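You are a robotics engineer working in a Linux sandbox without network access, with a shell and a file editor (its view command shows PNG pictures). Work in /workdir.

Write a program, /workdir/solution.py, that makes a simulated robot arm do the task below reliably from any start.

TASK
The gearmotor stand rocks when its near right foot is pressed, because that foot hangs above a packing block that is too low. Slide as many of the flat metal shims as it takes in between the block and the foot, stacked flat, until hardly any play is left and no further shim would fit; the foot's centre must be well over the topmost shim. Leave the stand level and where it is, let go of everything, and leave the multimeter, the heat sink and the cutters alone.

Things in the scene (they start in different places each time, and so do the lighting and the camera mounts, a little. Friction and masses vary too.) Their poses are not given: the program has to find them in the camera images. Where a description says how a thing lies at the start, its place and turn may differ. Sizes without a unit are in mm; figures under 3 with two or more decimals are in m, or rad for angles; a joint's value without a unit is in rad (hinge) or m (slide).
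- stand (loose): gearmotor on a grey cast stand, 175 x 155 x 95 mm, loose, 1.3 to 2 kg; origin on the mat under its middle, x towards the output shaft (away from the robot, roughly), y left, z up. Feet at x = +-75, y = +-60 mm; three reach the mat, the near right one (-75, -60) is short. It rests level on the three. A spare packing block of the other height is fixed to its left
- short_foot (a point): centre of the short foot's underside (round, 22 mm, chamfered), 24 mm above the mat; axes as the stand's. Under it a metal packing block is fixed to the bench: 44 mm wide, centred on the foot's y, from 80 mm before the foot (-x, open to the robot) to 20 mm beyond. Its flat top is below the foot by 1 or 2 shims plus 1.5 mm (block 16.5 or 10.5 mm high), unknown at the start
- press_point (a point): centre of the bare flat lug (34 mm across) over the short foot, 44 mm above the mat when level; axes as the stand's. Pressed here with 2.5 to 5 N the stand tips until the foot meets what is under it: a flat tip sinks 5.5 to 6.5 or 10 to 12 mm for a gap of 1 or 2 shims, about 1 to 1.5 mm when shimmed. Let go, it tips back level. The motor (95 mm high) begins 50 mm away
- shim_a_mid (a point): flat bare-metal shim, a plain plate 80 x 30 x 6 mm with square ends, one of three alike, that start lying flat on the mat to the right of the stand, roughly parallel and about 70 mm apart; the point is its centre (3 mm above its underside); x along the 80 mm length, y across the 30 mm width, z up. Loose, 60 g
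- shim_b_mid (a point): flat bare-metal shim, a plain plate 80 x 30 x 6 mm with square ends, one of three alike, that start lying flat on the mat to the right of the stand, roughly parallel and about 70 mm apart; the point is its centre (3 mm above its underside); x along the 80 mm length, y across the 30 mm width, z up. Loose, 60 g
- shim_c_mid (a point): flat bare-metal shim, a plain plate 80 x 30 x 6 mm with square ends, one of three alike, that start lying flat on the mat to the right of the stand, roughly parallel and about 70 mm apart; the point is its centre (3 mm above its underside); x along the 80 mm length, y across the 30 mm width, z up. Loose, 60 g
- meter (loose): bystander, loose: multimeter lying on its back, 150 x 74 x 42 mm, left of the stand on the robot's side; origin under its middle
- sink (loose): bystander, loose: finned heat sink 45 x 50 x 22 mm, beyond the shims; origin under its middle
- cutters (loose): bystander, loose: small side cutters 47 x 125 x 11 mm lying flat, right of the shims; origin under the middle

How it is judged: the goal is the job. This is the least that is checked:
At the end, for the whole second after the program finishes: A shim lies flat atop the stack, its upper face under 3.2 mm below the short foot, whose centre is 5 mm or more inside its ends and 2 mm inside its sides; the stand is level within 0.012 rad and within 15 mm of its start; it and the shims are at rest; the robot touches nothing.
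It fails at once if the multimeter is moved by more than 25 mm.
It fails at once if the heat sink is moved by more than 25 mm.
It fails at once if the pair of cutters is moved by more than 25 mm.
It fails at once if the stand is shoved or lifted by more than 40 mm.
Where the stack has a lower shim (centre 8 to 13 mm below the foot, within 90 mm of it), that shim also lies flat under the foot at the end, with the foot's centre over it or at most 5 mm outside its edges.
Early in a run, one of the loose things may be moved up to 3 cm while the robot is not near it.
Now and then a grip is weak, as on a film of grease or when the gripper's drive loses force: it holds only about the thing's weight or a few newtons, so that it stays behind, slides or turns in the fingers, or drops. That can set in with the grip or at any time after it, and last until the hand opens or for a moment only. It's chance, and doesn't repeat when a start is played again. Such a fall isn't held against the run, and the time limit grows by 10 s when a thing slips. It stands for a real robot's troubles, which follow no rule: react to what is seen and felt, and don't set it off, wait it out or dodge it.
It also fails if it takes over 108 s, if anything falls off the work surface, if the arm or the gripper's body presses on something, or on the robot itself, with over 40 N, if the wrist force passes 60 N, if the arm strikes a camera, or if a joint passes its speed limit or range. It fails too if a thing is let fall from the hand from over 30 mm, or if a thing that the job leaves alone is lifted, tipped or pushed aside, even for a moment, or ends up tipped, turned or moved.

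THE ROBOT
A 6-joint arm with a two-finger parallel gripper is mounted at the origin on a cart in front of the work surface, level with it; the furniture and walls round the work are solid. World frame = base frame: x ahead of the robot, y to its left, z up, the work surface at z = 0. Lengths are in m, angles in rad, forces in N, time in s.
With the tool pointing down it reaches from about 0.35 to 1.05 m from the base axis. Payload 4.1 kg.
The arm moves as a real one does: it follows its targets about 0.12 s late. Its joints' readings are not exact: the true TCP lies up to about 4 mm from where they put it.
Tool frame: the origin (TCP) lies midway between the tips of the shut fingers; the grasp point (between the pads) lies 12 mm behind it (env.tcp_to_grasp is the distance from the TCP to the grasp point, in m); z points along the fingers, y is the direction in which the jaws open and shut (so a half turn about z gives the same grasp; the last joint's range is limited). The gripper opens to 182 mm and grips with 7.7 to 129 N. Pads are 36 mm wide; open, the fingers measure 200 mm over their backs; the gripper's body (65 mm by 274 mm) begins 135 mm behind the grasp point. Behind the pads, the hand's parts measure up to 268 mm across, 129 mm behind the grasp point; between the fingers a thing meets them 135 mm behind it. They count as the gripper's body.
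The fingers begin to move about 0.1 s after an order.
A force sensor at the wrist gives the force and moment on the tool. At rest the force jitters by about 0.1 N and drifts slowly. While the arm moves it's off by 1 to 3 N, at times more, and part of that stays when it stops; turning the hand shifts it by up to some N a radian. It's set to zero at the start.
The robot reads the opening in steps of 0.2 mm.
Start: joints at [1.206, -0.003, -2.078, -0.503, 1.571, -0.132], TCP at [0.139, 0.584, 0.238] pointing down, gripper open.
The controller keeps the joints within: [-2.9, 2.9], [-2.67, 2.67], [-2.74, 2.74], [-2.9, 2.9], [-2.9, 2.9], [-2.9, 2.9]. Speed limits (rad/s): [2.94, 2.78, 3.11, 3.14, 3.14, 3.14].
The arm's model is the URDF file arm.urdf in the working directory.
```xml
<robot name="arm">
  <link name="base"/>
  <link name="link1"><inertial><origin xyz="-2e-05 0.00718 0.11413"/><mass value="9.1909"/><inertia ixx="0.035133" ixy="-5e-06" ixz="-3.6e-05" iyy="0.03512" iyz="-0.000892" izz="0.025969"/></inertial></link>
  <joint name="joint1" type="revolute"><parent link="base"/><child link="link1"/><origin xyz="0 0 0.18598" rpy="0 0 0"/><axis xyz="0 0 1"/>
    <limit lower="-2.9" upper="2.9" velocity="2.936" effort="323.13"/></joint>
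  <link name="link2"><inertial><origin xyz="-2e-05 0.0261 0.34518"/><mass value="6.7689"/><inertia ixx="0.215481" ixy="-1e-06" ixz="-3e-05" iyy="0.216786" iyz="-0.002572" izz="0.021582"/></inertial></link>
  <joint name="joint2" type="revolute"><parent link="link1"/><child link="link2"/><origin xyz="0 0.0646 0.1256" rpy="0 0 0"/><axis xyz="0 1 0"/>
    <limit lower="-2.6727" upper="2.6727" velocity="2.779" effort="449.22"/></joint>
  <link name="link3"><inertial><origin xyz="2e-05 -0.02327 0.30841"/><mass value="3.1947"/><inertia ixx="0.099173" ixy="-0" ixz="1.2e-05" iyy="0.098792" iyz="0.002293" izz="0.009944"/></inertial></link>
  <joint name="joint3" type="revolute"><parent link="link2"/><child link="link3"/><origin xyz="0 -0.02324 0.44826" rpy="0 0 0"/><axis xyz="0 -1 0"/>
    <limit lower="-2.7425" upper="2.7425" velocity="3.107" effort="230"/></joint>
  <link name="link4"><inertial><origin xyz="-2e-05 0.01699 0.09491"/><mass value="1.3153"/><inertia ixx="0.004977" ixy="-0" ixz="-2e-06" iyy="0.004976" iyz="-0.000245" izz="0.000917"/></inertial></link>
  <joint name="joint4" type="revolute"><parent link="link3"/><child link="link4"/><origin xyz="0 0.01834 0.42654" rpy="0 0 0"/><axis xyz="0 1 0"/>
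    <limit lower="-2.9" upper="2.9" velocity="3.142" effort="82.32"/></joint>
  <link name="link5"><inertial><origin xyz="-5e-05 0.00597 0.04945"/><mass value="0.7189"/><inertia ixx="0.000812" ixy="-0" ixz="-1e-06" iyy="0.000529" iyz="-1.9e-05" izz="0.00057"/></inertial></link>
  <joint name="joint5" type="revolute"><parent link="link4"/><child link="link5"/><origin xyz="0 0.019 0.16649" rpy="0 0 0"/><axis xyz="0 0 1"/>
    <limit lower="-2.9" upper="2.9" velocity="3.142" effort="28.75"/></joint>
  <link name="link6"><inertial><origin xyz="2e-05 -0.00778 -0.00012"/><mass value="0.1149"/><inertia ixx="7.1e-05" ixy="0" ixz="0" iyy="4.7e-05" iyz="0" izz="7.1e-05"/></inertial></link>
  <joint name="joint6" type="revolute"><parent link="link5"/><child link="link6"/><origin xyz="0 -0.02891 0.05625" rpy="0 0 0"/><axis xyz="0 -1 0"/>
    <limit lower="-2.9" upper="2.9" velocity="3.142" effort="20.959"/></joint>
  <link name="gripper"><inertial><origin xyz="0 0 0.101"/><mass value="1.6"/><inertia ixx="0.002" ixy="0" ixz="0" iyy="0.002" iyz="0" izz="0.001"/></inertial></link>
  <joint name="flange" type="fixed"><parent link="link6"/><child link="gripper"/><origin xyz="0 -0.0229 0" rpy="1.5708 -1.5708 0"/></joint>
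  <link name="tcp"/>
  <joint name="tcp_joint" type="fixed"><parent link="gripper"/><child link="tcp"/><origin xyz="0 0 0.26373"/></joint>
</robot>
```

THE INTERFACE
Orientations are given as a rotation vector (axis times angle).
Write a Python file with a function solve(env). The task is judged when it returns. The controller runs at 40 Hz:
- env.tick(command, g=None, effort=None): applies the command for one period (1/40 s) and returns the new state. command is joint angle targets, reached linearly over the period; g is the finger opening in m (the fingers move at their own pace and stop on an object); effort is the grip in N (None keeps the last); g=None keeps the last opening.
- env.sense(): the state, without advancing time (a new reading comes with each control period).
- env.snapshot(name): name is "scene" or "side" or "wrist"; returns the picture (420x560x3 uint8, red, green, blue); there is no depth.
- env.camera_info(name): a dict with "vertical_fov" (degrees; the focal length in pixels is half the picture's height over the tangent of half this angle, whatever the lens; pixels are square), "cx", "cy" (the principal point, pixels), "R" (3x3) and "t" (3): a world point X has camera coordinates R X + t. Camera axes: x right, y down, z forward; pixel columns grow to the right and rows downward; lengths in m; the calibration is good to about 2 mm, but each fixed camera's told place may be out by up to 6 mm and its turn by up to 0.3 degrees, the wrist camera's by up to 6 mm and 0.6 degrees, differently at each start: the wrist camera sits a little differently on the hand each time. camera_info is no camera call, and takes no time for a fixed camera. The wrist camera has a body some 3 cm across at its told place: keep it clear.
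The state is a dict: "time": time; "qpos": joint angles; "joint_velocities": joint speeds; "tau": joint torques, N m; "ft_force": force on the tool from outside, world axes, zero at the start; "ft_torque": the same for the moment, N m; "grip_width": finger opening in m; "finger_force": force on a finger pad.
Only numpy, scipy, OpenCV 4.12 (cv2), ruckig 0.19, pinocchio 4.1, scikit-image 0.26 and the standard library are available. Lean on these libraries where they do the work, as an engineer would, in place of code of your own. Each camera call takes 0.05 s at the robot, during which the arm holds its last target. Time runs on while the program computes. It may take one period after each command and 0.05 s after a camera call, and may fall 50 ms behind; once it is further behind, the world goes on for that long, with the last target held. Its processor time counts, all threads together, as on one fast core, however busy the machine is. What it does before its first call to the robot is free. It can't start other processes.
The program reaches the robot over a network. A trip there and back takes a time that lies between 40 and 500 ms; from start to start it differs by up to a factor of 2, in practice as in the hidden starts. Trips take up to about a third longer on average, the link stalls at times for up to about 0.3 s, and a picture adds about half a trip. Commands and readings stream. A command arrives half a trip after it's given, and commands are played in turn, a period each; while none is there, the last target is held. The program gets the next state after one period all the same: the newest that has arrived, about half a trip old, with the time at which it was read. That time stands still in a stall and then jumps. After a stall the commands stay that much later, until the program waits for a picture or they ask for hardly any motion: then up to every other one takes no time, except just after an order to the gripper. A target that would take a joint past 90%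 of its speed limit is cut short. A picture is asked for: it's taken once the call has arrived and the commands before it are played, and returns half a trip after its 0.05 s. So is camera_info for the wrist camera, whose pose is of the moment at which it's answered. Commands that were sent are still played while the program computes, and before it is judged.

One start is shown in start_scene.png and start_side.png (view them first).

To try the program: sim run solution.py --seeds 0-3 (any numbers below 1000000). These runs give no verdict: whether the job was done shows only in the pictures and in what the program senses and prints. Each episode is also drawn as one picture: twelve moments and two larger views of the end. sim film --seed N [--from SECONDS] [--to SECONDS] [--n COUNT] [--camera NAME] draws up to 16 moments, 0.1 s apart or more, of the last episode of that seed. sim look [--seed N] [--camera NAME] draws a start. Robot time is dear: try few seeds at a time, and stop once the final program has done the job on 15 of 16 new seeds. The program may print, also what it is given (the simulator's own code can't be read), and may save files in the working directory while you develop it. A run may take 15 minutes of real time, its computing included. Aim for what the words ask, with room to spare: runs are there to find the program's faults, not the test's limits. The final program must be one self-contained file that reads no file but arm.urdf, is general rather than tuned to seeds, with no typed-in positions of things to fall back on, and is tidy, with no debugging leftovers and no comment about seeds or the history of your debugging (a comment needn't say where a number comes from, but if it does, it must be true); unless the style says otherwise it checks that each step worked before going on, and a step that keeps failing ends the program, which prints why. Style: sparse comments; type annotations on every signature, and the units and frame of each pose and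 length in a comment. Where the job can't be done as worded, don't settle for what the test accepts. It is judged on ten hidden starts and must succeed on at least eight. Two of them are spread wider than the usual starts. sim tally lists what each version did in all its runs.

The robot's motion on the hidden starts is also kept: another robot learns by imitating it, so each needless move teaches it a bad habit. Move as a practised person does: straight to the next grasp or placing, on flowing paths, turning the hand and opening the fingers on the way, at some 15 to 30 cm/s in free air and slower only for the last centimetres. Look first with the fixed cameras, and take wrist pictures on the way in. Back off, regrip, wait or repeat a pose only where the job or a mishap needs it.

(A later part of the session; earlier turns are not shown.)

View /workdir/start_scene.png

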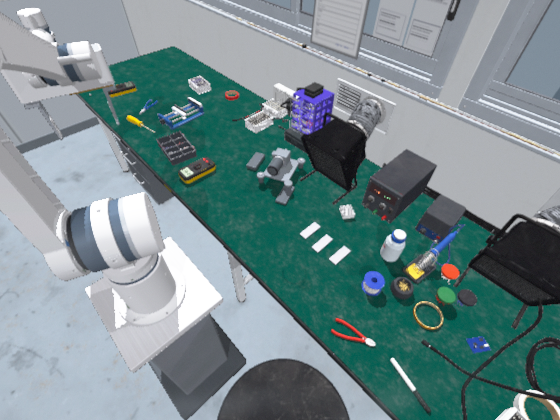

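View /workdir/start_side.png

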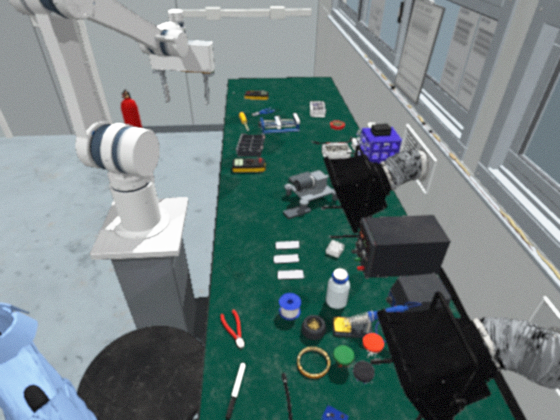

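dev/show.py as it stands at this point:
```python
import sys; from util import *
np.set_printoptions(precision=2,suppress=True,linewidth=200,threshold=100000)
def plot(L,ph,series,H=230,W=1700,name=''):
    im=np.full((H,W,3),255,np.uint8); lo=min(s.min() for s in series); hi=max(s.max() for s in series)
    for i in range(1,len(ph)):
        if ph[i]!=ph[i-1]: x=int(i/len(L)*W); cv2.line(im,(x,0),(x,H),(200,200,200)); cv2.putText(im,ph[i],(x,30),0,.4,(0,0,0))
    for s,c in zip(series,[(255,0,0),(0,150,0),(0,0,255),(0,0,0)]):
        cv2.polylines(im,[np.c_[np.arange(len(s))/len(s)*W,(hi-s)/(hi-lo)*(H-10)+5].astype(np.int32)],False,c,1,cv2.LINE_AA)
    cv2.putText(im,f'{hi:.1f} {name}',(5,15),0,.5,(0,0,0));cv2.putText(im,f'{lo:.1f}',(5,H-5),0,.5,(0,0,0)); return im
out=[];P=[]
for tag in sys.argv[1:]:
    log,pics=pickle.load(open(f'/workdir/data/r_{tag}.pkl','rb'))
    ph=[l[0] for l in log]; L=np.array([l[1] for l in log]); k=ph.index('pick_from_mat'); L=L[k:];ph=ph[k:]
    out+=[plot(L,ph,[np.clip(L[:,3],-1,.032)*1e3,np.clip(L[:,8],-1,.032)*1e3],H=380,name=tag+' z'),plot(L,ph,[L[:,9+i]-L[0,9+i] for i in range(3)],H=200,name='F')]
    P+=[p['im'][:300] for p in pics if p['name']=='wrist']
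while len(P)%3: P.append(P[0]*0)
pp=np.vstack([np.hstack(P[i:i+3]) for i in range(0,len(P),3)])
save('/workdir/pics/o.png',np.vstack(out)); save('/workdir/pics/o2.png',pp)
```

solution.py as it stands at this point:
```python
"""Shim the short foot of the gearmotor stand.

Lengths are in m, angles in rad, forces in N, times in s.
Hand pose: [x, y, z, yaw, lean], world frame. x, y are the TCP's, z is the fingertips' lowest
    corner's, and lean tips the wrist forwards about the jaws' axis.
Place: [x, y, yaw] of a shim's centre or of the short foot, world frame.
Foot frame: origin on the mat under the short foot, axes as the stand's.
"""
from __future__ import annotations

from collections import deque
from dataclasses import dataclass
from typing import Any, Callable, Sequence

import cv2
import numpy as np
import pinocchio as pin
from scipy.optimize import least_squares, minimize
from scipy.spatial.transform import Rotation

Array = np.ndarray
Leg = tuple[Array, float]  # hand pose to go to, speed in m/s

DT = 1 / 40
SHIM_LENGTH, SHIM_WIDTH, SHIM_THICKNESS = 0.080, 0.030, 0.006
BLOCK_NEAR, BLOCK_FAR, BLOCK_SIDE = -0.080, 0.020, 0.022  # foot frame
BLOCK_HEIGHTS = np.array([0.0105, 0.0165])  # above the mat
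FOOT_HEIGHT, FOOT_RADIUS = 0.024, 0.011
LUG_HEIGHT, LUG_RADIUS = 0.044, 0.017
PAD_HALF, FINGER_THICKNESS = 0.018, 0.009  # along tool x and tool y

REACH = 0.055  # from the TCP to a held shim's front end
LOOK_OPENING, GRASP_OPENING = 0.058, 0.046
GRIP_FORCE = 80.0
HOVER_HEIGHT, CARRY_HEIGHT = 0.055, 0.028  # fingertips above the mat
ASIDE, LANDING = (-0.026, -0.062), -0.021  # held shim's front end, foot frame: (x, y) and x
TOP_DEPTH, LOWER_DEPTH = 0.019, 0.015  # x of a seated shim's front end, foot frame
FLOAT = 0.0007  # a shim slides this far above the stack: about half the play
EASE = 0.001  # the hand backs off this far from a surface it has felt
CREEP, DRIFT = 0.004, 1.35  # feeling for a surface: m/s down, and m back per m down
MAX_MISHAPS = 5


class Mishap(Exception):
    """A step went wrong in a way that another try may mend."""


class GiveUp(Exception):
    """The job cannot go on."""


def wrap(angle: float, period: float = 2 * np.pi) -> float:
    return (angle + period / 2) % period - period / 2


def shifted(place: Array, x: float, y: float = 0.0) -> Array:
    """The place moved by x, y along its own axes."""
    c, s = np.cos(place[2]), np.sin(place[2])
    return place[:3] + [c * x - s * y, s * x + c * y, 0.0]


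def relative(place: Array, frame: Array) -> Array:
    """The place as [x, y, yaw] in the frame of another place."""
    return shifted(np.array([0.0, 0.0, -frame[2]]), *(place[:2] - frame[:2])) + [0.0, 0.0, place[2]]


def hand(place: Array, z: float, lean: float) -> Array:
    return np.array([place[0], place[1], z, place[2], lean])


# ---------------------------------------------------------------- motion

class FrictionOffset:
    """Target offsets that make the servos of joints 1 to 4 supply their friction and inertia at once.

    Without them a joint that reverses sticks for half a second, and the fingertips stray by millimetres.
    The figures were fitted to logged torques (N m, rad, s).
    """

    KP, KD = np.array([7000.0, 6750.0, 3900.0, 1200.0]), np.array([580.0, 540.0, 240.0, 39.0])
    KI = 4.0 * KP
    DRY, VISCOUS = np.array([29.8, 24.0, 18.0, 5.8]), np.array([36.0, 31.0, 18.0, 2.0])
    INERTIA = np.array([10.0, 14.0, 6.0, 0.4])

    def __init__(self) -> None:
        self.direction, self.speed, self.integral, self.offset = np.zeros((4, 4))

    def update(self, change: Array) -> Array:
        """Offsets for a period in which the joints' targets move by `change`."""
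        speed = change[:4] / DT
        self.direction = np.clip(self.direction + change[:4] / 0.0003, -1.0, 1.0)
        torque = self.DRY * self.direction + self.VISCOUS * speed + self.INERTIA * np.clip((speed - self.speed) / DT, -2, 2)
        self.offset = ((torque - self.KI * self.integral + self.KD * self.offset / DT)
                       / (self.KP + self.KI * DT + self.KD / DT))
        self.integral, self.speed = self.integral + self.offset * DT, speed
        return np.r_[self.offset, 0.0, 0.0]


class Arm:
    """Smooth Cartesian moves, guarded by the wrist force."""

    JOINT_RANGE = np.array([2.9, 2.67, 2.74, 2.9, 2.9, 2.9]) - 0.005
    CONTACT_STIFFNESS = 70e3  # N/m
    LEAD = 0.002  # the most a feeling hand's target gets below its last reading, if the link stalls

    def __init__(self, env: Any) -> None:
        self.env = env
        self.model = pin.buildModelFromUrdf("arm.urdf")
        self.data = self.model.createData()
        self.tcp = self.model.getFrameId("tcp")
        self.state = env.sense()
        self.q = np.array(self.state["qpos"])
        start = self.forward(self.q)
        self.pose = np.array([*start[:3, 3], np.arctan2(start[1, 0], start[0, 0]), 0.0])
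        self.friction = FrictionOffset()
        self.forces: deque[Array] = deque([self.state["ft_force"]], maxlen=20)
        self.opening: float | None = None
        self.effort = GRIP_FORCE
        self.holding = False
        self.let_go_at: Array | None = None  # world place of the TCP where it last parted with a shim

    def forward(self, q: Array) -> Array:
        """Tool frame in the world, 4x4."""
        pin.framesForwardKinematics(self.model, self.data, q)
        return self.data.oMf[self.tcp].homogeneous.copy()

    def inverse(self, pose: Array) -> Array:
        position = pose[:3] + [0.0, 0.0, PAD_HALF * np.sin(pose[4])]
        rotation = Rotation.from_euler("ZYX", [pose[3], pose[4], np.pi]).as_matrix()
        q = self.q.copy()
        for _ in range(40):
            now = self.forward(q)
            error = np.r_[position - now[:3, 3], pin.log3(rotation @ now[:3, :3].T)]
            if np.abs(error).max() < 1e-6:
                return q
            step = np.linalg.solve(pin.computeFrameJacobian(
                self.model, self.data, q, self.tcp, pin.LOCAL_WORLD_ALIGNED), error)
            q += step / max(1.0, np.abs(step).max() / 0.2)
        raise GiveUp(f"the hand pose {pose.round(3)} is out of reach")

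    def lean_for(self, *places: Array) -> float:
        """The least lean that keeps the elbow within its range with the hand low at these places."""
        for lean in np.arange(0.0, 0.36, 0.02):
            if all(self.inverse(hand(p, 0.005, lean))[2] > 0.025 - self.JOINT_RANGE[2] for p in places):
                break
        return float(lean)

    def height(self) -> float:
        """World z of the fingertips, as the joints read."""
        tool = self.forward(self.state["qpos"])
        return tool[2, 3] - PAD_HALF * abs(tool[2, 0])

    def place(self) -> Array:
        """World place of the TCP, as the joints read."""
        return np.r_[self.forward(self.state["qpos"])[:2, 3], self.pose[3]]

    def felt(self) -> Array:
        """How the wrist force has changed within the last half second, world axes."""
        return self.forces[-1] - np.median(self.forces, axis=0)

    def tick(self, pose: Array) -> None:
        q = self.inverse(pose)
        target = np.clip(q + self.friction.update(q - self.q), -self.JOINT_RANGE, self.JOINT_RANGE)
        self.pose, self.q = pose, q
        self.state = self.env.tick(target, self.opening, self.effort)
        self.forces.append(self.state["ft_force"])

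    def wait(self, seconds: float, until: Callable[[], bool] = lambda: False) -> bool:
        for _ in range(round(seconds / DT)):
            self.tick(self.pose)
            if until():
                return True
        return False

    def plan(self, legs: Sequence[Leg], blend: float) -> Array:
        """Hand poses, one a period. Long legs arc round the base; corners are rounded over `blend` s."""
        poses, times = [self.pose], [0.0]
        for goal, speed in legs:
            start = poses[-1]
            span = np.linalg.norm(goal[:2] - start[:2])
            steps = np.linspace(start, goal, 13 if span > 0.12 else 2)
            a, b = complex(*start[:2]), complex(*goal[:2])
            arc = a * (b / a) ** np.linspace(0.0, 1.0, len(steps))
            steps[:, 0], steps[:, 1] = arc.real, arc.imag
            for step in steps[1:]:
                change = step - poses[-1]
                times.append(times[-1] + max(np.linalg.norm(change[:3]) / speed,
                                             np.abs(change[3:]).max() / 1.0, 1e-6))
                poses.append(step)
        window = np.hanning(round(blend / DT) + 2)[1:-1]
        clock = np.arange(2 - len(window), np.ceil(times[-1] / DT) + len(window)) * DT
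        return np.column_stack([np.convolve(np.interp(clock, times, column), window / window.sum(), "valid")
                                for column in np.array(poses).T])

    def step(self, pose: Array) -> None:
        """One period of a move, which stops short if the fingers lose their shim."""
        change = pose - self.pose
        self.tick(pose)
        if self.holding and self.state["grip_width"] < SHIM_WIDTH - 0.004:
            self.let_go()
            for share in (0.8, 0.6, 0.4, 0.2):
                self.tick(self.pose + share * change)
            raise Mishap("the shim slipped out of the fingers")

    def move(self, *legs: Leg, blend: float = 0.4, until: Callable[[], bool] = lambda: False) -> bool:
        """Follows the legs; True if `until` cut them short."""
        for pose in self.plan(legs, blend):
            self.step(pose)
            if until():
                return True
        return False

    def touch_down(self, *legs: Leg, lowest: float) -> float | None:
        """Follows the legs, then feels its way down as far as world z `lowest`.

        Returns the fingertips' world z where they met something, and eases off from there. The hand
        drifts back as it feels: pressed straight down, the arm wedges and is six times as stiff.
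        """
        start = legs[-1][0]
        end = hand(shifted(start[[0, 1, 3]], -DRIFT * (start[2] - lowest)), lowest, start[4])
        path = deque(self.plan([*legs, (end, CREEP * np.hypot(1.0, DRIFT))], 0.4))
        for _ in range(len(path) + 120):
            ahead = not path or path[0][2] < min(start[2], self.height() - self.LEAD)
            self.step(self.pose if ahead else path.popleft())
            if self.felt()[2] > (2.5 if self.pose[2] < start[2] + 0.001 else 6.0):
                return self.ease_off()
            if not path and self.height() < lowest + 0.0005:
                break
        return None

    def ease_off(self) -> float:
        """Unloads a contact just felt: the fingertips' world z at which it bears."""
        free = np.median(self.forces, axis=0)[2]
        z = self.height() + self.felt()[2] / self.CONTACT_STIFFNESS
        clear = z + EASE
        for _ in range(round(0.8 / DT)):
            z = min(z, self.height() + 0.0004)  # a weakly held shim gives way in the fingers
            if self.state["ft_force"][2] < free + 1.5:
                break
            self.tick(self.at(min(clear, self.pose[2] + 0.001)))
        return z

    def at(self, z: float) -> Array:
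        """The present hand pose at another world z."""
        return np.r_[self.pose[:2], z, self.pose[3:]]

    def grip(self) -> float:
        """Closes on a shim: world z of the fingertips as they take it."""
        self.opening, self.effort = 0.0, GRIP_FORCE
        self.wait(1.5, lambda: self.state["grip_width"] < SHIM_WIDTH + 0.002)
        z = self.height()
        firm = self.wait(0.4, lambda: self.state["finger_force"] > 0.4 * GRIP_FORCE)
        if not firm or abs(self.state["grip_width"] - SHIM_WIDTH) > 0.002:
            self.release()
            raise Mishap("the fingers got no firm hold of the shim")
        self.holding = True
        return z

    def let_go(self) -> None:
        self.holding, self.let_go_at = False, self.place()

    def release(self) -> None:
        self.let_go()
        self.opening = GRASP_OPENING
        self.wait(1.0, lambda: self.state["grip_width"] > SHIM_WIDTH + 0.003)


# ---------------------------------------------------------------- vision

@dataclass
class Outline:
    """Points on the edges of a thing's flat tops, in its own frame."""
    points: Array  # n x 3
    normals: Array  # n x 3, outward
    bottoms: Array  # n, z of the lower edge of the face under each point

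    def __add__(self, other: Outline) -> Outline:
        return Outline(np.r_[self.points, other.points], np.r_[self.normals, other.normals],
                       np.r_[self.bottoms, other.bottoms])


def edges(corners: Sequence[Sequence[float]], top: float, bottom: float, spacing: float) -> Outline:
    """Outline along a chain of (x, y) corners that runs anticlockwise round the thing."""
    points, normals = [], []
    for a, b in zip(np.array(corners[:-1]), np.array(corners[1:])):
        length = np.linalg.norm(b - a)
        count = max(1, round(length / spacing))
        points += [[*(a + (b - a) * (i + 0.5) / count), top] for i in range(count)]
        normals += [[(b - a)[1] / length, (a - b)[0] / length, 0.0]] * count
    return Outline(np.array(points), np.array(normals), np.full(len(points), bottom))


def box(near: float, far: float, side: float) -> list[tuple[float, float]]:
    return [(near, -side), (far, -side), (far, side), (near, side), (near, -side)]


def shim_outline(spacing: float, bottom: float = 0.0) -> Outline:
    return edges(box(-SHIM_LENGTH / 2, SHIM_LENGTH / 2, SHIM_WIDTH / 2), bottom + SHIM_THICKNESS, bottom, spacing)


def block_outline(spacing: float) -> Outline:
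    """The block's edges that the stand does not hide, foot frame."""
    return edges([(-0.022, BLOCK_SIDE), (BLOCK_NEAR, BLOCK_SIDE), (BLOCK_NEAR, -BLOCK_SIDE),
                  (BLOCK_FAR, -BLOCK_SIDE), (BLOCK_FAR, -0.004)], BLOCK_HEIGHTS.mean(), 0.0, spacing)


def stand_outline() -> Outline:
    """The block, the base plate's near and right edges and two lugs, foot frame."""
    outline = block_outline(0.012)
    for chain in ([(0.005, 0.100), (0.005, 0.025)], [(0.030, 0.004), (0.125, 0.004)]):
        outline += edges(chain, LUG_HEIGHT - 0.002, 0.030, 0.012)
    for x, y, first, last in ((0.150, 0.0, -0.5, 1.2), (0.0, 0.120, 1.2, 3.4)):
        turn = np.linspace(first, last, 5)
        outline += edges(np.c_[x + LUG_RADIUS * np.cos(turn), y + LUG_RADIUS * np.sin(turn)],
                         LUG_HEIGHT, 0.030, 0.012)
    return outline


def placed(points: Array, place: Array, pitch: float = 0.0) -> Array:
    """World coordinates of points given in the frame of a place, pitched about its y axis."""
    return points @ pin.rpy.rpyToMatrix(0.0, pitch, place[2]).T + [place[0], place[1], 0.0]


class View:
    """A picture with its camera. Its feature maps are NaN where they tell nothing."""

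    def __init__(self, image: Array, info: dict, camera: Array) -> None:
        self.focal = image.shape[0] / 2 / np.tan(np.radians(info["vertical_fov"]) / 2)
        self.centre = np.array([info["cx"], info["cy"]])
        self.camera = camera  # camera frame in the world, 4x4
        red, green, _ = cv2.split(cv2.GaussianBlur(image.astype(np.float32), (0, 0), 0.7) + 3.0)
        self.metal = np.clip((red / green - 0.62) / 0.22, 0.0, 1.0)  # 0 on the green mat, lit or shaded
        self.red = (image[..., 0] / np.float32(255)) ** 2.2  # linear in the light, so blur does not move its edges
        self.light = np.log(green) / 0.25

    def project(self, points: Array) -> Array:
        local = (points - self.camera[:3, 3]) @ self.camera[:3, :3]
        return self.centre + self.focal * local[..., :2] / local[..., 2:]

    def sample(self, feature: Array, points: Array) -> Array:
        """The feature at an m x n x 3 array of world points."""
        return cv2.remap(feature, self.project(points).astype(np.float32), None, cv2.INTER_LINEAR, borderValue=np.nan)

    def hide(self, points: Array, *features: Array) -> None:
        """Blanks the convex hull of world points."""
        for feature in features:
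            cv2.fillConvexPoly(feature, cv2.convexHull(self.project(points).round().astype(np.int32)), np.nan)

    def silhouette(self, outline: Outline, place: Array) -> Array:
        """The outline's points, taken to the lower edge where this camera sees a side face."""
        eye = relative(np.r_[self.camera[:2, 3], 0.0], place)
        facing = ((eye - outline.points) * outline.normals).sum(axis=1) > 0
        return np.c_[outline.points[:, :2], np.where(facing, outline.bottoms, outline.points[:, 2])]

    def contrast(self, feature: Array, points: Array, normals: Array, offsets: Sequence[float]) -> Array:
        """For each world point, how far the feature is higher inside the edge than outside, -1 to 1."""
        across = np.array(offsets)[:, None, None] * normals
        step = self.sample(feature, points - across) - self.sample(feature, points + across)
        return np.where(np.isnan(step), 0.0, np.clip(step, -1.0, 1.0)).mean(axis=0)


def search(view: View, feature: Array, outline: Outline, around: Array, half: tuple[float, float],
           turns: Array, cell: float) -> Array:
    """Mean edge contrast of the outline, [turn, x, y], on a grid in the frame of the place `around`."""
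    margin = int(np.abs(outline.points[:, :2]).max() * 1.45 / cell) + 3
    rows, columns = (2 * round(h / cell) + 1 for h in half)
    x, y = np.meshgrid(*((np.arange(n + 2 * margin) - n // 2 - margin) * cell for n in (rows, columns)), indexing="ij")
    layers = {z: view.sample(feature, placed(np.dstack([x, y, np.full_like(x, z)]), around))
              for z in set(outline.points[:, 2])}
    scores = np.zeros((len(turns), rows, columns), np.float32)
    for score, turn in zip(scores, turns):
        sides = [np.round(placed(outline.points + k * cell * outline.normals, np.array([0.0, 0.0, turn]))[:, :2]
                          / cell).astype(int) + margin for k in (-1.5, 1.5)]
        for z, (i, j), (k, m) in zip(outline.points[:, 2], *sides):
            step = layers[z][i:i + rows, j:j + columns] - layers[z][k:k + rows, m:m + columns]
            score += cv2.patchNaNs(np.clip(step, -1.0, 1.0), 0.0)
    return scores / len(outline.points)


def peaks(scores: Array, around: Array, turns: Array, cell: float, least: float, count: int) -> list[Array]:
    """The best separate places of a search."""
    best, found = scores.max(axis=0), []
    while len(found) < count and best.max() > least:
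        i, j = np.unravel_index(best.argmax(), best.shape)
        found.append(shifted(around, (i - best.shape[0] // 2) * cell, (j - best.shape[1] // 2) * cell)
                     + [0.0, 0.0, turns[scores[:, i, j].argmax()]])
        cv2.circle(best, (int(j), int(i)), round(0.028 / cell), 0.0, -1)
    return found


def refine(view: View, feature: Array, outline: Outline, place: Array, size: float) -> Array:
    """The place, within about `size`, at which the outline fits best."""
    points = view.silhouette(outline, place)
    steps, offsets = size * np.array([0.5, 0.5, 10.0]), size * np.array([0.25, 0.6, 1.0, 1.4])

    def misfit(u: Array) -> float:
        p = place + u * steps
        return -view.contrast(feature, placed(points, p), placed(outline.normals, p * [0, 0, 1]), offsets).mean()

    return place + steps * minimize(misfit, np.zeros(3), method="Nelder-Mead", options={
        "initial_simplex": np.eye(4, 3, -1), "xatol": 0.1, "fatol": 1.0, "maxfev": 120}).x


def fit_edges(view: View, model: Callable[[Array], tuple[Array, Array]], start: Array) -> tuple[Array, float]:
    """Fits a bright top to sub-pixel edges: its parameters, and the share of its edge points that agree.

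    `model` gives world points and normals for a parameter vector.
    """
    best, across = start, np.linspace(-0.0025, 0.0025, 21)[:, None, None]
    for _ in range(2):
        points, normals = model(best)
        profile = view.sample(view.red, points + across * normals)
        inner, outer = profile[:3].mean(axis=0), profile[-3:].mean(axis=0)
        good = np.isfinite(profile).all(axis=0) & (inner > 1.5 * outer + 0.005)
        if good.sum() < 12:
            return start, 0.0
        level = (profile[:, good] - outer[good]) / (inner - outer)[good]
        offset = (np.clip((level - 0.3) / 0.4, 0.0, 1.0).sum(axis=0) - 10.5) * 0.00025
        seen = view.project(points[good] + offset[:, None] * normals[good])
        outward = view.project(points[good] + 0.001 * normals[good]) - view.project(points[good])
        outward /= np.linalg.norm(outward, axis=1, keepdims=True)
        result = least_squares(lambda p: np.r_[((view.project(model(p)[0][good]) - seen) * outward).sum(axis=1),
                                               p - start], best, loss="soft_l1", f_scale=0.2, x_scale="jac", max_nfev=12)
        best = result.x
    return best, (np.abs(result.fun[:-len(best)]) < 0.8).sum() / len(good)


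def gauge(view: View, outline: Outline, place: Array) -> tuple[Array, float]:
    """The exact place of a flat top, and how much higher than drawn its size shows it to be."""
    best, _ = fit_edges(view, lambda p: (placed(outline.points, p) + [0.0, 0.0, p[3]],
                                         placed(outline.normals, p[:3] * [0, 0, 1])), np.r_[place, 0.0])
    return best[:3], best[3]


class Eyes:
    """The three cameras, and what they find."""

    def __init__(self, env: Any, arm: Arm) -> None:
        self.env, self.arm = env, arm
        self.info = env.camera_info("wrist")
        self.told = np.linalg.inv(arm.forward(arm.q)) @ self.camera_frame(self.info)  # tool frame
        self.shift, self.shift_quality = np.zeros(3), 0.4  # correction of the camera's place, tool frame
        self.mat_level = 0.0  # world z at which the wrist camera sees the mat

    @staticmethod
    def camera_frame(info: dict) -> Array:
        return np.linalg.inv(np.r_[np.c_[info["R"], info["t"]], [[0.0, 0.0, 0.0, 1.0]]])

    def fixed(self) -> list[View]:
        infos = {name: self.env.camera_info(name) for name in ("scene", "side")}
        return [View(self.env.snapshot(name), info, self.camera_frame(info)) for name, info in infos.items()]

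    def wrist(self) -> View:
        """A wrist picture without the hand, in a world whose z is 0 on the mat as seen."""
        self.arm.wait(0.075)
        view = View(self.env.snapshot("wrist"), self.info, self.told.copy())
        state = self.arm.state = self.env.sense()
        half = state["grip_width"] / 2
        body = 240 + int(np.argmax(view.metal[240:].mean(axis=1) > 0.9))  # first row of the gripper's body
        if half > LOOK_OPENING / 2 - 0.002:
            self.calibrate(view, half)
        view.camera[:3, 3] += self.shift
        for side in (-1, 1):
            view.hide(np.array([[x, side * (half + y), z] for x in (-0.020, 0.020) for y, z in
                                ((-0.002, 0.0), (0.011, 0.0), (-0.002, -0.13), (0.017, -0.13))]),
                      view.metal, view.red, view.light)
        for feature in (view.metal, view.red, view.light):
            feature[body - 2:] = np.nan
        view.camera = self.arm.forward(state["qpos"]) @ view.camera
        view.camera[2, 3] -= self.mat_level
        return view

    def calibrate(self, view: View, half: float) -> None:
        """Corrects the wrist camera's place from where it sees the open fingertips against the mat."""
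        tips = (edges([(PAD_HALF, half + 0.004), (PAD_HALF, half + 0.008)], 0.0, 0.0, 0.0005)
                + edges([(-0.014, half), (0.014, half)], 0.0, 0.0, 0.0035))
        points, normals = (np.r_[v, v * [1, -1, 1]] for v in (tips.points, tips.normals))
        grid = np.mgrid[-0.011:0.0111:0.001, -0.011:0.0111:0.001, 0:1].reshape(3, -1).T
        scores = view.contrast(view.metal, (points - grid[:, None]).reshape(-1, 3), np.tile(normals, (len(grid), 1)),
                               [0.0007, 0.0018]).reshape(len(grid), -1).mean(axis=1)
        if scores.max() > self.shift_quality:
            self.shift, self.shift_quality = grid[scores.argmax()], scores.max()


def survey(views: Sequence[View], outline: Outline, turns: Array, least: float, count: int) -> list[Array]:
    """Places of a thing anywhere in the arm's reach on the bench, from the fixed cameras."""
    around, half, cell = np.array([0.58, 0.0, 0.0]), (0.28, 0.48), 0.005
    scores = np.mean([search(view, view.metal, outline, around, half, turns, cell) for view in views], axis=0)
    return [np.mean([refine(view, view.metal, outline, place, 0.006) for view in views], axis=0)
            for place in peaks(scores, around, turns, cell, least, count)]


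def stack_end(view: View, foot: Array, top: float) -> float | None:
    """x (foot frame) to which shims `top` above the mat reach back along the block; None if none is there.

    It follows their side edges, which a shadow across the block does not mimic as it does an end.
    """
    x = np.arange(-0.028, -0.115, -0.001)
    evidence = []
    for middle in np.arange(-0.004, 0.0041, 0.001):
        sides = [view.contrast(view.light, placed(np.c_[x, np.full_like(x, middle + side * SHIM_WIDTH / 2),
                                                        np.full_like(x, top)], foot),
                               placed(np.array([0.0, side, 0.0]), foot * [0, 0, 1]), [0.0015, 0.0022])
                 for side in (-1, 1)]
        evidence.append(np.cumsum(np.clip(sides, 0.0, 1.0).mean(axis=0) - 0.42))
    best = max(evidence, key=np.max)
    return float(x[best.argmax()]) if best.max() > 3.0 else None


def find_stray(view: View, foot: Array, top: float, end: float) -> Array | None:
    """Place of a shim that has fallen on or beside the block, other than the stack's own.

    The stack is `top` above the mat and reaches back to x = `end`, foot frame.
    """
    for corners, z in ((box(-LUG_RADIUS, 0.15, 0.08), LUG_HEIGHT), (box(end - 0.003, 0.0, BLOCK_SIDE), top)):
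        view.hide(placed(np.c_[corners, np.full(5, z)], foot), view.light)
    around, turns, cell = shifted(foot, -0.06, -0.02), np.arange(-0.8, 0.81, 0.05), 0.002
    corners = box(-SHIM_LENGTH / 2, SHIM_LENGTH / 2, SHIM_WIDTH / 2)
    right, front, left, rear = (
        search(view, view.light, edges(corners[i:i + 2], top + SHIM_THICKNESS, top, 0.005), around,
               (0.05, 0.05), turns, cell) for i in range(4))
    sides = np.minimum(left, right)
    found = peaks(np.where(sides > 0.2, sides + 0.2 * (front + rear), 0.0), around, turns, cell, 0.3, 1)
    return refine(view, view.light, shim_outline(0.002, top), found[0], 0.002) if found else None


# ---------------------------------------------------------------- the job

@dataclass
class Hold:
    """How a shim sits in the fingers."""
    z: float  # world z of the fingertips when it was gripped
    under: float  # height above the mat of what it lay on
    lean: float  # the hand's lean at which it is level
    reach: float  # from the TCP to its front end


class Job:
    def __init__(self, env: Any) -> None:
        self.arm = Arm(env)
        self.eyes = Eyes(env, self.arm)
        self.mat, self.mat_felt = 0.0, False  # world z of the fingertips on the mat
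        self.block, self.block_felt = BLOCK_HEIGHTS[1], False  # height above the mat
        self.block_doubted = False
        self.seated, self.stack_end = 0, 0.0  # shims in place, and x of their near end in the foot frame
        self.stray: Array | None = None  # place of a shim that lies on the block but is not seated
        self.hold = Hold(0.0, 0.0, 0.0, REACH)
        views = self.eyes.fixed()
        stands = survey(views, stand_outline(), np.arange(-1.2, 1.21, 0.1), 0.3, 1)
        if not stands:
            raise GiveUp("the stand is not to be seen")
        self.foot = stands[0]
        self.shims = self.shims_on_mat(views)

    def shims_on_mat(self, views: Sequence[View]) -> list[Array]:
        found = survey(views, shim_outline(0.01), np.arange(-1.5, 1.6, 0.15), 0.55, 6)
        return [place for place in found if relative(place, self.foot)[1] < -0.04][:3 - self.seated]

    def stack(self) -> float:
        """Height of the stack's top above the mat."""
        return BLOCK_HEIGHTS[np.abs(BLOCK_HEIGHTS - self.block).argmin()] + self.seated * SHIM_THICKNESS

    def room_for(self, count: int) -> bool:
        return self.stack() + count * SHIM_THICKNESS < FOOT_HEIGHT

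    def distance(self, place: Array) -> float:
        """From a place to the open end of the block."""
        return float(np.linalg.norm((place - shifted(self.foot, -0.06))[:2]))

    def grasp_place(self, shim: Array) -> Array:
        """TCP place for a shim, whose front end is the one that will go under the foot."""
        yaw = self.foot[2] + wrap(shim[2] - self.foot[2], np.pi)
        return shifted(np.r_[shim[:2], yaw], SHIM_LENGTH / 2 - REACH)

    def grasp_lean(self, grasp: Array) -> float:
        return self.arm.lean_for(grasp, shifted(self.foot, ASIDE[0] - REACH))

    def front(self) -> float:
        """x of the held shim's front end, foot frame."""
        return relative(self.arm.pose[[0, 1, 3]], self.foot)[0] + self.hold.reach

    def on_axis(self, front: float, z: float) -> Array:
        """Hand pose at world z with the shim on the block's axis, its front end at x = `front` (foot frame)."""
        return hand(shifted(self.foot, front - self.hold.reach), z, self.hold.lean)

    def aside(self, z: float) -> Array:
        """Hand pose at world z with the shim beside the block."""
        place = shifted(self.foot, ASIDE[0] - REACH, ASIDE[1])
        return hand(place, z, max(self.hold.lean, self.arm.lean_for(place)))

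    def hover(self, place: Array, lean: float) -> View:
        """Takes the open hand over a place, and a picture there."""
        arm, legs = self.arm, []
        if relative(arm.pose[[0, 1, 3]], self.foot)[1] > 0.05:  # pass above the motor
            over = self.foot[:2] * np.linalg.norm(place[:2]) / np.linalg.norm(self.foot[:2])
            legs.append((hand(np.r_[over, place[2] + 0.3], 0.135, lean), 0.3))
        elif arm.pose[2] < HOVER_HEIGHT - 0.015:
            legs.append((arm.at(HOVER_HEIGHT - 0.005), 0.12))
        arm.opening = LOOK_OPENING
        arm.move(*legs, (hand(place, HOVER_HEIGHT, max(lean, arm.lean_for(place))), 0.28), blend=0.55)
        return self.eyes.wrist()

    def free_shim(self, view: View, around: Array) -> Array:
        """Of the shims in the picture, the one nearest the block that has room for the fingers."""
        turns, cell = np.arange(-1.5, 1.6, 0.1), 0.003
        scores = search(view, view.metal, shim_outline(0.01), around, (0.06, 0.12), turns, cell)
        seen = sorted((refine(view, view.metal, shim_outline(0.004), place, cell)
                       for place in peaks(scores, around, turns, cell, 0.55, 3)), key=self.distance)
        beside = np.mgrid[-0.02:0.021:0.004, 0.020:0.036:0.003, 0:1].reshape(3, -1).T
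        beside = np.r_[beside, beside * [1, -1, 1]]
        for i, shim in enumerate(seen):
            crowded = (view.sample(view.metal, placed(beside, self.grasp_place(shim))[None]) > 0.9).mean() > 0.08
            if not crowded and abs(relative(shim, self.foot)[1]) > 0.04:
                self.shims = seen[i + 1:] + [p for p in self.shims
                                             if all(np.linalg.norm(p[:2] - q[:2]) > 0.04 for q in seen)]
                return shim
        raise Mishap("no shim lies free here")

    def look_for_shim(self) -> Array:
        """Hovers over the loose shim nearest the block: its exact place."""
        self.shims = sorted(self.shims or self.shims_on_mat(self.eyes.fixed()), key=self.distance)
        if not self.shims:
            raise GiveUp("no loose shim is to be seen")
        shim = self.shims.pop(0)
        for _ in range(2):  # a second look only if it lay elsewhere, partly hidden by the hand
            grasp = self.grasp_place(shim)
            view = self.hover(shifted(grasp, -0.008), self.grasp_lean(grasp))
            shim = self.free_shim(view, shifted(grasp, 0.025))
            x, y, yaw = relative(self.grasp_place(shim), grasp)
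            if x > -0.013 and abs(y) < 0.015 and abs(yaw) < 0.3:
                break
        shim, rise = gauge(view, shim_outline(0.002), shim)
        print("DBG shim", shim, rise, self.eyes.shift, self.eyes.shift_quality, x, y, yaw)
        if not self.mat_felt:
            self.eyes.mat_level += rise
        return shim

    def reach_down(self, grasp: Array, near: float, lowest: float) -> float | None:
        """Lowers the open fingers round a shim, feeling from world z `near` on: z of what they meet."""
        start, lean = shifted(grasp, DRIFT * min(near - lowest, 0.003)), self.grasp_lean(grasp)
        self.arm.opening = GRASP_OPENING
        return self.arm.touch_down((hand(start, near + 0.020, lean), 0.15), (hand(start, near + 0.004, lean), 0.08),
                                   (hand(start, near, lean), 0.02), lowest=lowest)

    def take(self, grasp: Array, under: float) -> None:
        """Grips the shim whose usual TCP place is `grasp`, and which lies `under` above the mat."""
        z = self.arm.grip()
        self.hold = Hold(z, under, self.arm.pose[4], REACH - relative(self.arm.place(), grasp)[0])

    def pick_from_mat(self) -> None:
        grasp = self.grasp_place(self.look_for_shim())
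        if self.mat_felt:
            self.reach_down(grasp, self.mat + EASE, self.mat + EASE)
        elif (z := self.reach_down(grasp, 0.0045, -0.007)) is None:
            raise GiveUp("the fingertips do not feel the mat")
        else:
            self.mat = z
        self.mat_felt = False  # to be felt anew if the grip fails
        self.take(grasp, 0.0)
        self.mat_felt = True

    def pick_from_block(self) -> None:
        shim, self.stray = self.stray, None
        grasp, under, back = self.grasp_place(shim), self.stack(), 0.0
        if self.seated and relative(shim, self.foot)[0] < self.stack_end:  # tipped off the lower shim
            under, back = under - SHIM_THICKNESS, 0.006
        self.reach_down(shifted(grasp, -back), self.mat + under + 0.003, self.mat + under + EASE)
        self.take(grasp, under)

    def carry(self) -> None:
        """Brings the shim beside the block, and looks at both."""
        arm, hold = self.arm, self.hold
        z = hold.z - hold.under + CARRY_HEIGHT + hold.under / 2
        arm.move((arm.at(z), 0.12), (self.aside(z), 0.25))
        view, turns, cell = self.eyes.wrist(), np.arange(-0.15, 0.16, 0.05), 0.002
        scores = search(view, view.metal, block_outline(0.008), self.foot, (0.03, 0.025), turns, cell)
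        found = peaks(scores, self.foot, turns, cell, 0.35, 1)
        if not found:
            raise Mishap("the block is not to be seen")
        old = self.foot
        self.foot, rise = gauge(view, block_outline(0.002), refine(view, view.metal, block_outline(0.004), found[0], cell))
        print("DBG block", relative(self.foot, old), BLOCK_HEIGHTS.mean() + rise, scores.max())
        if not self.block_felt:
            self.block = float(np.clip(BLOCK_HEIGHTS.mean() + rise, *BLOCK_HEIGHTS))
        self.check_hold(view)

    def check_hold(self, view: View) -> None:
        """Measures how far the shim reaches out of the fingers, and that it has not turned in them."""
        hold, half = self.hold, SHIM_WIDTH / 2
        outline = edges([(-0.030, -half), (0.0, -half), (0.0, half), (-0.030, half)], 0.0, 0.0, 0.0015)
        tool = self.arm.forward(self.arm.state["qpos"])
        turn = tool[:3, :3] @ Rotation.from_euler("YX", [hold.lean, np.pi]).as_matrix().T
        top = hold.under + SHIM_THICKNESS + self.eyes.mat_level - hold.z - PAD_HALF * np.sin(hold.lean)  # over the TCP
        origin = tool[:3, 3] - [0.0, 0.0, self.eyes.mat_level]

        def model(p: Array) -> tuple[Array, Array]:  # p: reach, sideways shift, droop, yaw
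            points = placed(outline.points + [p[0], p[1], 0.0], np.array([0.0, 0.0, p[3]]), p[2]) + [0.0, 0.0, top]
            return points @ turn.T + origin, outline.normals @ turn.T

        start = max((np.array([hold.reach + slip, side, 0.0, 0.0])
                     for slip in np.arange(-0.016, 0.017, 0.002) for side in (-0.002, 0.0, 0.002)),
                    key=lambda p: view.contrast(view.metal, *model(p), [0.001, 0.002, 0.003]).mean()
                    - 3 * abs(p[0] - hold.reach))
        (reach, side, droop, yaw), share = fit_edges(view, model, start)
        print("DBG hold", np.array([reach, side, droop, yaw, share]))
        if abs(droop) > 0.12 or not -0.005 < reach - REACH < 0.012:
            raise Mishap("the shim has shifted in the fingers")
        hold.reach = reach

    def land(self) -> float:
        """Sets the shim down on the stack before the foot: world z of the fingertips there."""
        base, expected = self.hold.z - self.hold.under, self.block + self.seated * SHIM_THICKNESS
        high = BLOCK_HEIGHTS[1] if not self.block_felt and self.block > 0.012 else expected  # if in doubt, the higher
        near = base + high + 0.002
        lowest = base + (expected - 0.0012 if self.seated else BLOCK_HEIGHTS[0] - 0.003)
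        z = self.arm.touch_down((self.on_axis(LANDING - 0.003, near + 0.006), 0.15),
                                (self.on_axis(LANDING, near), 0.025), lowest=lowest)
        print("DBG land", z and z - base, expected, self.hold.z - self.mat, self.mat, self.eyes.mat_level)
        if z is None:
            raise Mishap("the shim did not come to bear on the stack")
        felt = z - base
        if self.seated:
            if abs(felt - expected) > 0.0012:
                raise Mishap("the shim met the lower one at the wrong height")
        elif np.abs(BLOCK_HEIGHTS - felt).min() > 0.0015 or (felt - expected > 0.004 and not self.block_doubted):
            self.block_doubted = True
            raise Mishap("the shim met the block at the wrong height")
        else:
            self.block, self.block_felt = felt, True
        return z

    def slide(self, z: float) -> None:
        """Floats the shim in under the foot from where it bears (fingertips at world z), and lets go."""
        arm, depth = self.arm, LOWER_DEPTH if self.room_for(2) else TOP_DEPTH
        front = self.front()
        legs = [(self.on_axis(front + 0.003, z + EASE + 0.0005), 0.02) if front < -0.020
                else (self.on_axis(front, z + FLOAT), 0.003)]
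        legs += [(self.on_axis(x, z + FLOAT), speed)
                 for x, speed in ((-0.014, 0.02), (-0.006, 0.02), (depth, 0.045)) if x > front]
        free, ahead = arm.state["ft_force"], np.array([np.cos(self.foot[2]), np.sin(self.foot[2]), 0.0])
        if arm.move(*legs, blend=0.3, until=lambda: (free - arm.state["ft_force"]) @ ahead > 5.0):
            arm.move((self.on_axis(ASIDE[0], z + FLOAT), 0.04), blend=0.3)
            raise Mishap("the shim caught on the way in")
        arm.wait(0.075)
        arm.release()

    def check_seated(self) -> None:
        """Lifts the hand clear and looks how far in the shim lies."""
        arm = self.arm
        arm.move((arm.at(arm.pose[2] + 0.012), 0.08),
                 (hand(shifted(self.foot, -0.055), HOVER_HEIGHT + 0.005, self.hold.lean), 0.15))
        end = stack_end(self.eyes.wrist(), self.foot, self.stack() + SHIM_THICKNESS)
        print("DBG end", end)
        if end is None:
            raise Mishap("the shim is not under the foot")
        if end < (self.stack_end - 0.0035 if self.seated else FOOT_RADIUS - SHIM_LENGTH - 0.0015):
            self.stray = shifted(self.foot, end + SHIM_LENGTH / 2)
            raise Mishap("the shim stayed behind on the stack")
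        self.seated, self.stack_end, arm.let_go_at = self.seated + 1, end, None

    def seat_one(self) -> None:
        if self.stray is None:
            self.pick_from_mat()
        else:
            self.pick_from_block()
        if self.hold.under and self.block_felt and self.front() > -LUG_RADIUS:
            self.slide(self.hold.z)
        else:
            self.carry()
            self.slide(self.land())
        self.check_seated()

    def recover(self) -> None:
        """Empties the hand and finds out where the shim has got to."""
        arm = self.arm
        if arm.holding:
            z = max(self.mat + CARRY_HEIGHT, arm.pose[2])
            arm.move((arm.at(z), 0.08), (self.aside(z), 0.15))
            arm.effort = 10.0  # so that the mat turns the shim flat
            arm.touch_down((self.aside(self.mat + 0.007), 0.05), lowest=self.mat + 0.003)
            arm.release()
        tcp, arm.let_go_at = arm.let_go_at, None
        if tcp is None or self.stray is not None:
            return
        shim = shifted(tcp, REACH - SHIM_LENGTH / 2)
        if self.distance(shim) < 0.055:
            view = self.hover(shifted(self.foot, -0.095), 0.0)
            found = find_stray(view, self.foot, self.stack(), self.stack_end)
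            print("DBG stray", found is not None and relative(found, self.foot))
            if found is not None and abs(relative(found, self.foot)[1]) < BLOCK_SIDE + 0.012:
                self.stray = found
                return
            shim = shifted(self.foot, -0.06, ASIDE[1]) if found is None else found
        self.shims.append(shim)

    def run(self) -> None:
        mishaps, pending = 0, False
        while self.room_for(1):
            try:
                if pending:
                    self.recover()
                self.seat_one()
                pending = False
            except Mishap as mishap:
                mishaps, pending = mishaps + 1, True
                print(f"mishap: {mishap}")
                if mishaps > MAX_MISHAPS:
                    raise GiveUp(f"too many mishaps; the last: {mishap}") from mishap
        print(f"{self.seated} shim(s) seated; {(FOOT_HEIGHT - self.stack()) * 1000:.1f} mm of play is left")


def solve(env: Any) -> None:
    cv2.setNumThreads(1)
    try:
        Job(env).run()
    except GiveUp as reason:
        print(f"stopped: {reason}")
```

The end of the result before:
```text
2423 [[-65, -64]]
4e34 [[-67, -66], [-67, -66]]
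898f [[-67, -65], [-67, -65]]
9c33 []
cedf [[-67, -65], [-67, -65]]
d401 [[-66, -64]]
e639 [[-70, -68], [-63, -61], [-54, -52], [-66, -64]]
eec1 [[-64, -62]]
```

```bash
cd /workdir; sed -i 's/FOOT_RADIUS - SHIM_LENGTH - 0.0015/FOOT_RADIUS - SHIM_LENGTH - 0.003/' solution.py
mk(){ cp dev/rec.py dev/$1.py; cat >> dev/$1.py <<E
ST={'n':0,'done':set()}
PLAN=$2
def HOOK(a,ph):
    if ST['n']>0:
        ST['n']-=1
        if ST['n']==0 and a.holding: a.opening=0.0
        return
    if not a.holding or not hasattr(S,'JOB'): return
    j=S.JOB; r=S.relative(a.pose[[0,1,3]],j.foot)
    for k,(p,seated,cond,n,w) in enumerate(PLAN):
        if k not in ST['done'] and ph==p and j.seated==seated and cond(r,j):
            ST['done'].add(k); ST['n']=n; a.opening=w; print('INJECT',k,r); return
E
}
mk injA "[('carry',0,lambda r,j:r[1]>-0.13,8,0.034),('land',0,lambda r,j:r[1]>-0.004,10,0.034),('slide',1,lambda r,j:j.front()>-0.015,45,0.033)]"
mk injB "[('slide',0,lambda r,j:j.front()>-0.008,40,0.033),('land',1,lambda r,j:r[1]>-0.003,10,0.034)]"
sim run dev/injA.py --seeds 4 & sim run dev/injB.py --seeds 3; wait
```

```text
seed 4: stopped at 15.86 s: the force at the wrist passed 60 N (15.86 s, 0.16 s of it while the program computed)
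  peaks (forces smoothed over 0.04 s; joint_speed as a share of its limit): {'wrist_N': 63.11, 'joint_speed': 0.19}
  printed:
    DBG shim [ 0.5304 -0.0954  0.0876] -0.006731603564154587 [-0.001 -0.001  0.   ] 0.62136614 0.003789203588699724 -0.001286879559615823 0.01307831730157405
    INJECT 0 [-0.077  -0.1294 -0.0385]
    DBG block [ 0.0026 -0.0021  0.0137] 0.01074854321190457 1.0
    DBG hold [0.0555 0.     0.     0.     0.    ]
    mishap: the shim slipped out of the fingers
    DBG shim [0.5218 0.1151 0.3166] 0.001247411195952409 [-0.001 -0.001  0.   ] 0.6462332 0.00014240372900975695 0.0012644958262015302 -0.016450144993239713
    DBG block [-0.0007 -0.001  -0.0024] 0.009798903693733128 1.0
    DBG hold [0.0535 0.0013 0.0067 0.002  1.    ]
    INJECT 1 [-0.0772 -0.0031  0.0001]
    DBG land 0.012773394186303673 0.0105 0.001231209199178707 0.0023928503083421216 -0.006731603564154587
    mishap: the shim met the block at the wrong height
seed 4 drawn, picture: /workdir/pics/film_26_4.png
1 run
seed 3: ran (51.63 s, 0.14 s of it while the program computed)
  peaks (forces smoothed over 0.04 s; joint_speed as a share of its limit): {'wrist_N': 25.52, 'joint_speed': 0.23}
  printed:
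    DBG shim [ 0.6024 -0.0488 -0.1584] 0.0017060907133517648 [0.001 0.    0.   ] 0.8781943 -0.0036426608933757968 0.001822614977458566 0.005842112927357146
    DBG block [-0.0002  0.0026  0.0114] 0.011025251135177374 0.99541813
    DBG hold [ 0.0564  0.0005  0.0175 -0.002   1.    ]
    DBG land 0.010399546433284074 0.011025251135177374 0.0010220648331238182 0.0026640981579884597 0.0017060907133517648
    INJECT 0 [-0.0641  0.      0.    ]
    DBG end -0.09000000000000005
    mishap: the shim stayed behind on the stack
    mishap: the shim caught on the way in
    DBG shim [0.5804 0.0034 0.1992] 2.596530611269327e-05 [0.001 0.    0.   ] 0.8781943 0.0017591166973928922 0.000709143409730562 0.0004121590195396152
    DBG block [-0.      0.0003 -0.0026] 0.010721583001290075 1.0
    DBG hold [ 0.0572  0.0006  0.0216 -0.0026  1.    ]
    DBG land 0.010481521213455674 0.010399546433284074 8.807960748081134e-05 0.0026640981579884597 0.0017060907133517648
    DBG end -0.06700000000000003
    DBG shim [ 0.5958 -0.1175 -0.2761] 0.0002638124257823823 [0.001 0.    0.   ] 0.8781943 0.00037358879806795845 0.0007511207288278394 -0.0020446964156168868
    DBG block [-0.0011  0.0002  0.002 ] 0.010330776252172045 0.99827677
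    DBG hold [ 0.0555  0.0004  0.0248 -0.0006  0.9833]
    INJECT 1 [-0.0788 -0.0019 -0.0001]
    DBG land None 0.016481521213455676 0.0008367137405339625 0.0026640981579884597 0.0017060907133517648
    mishap: the shim did not come to bear on the stack
    DBG shim [0.5793 0.0036 0.2003] 0.00023705945098209536 [0.001 0.    0.   ] 0.881423 0.002149322551905199 0.0007249787217316632 -0.004847130304287628
    DBG block [ 0.0012  0.0001 -0.0025] 0.010576307870733676 0.9964894
    DBG hold [ 0.0577  0.0004  0.013  -0.006   1.    ]
    DBG land 0.016446380357394666 0.016481521213455676 -9.70835624241077e-05 0.0026640981579884597 0.0017060907133517648
    DBG end -0.06500000000000003
    2 shim(s) seated; 1.5 mm of play is left
    tag 268e t 50.25
seed 3 drawn, picture: /workdir/pics/film_27_3.png
1 run
```

```bash
cd /workdir; sim film --seed 4 --from 13 --to 15.9 --n 12 --camera wrist; cd dev; python show.py 268e
```

View /workdir/pics/o.png

View /workdir/pics/film_26_4.png

```text
picture: /workdir/pics/part_0_4.png
```

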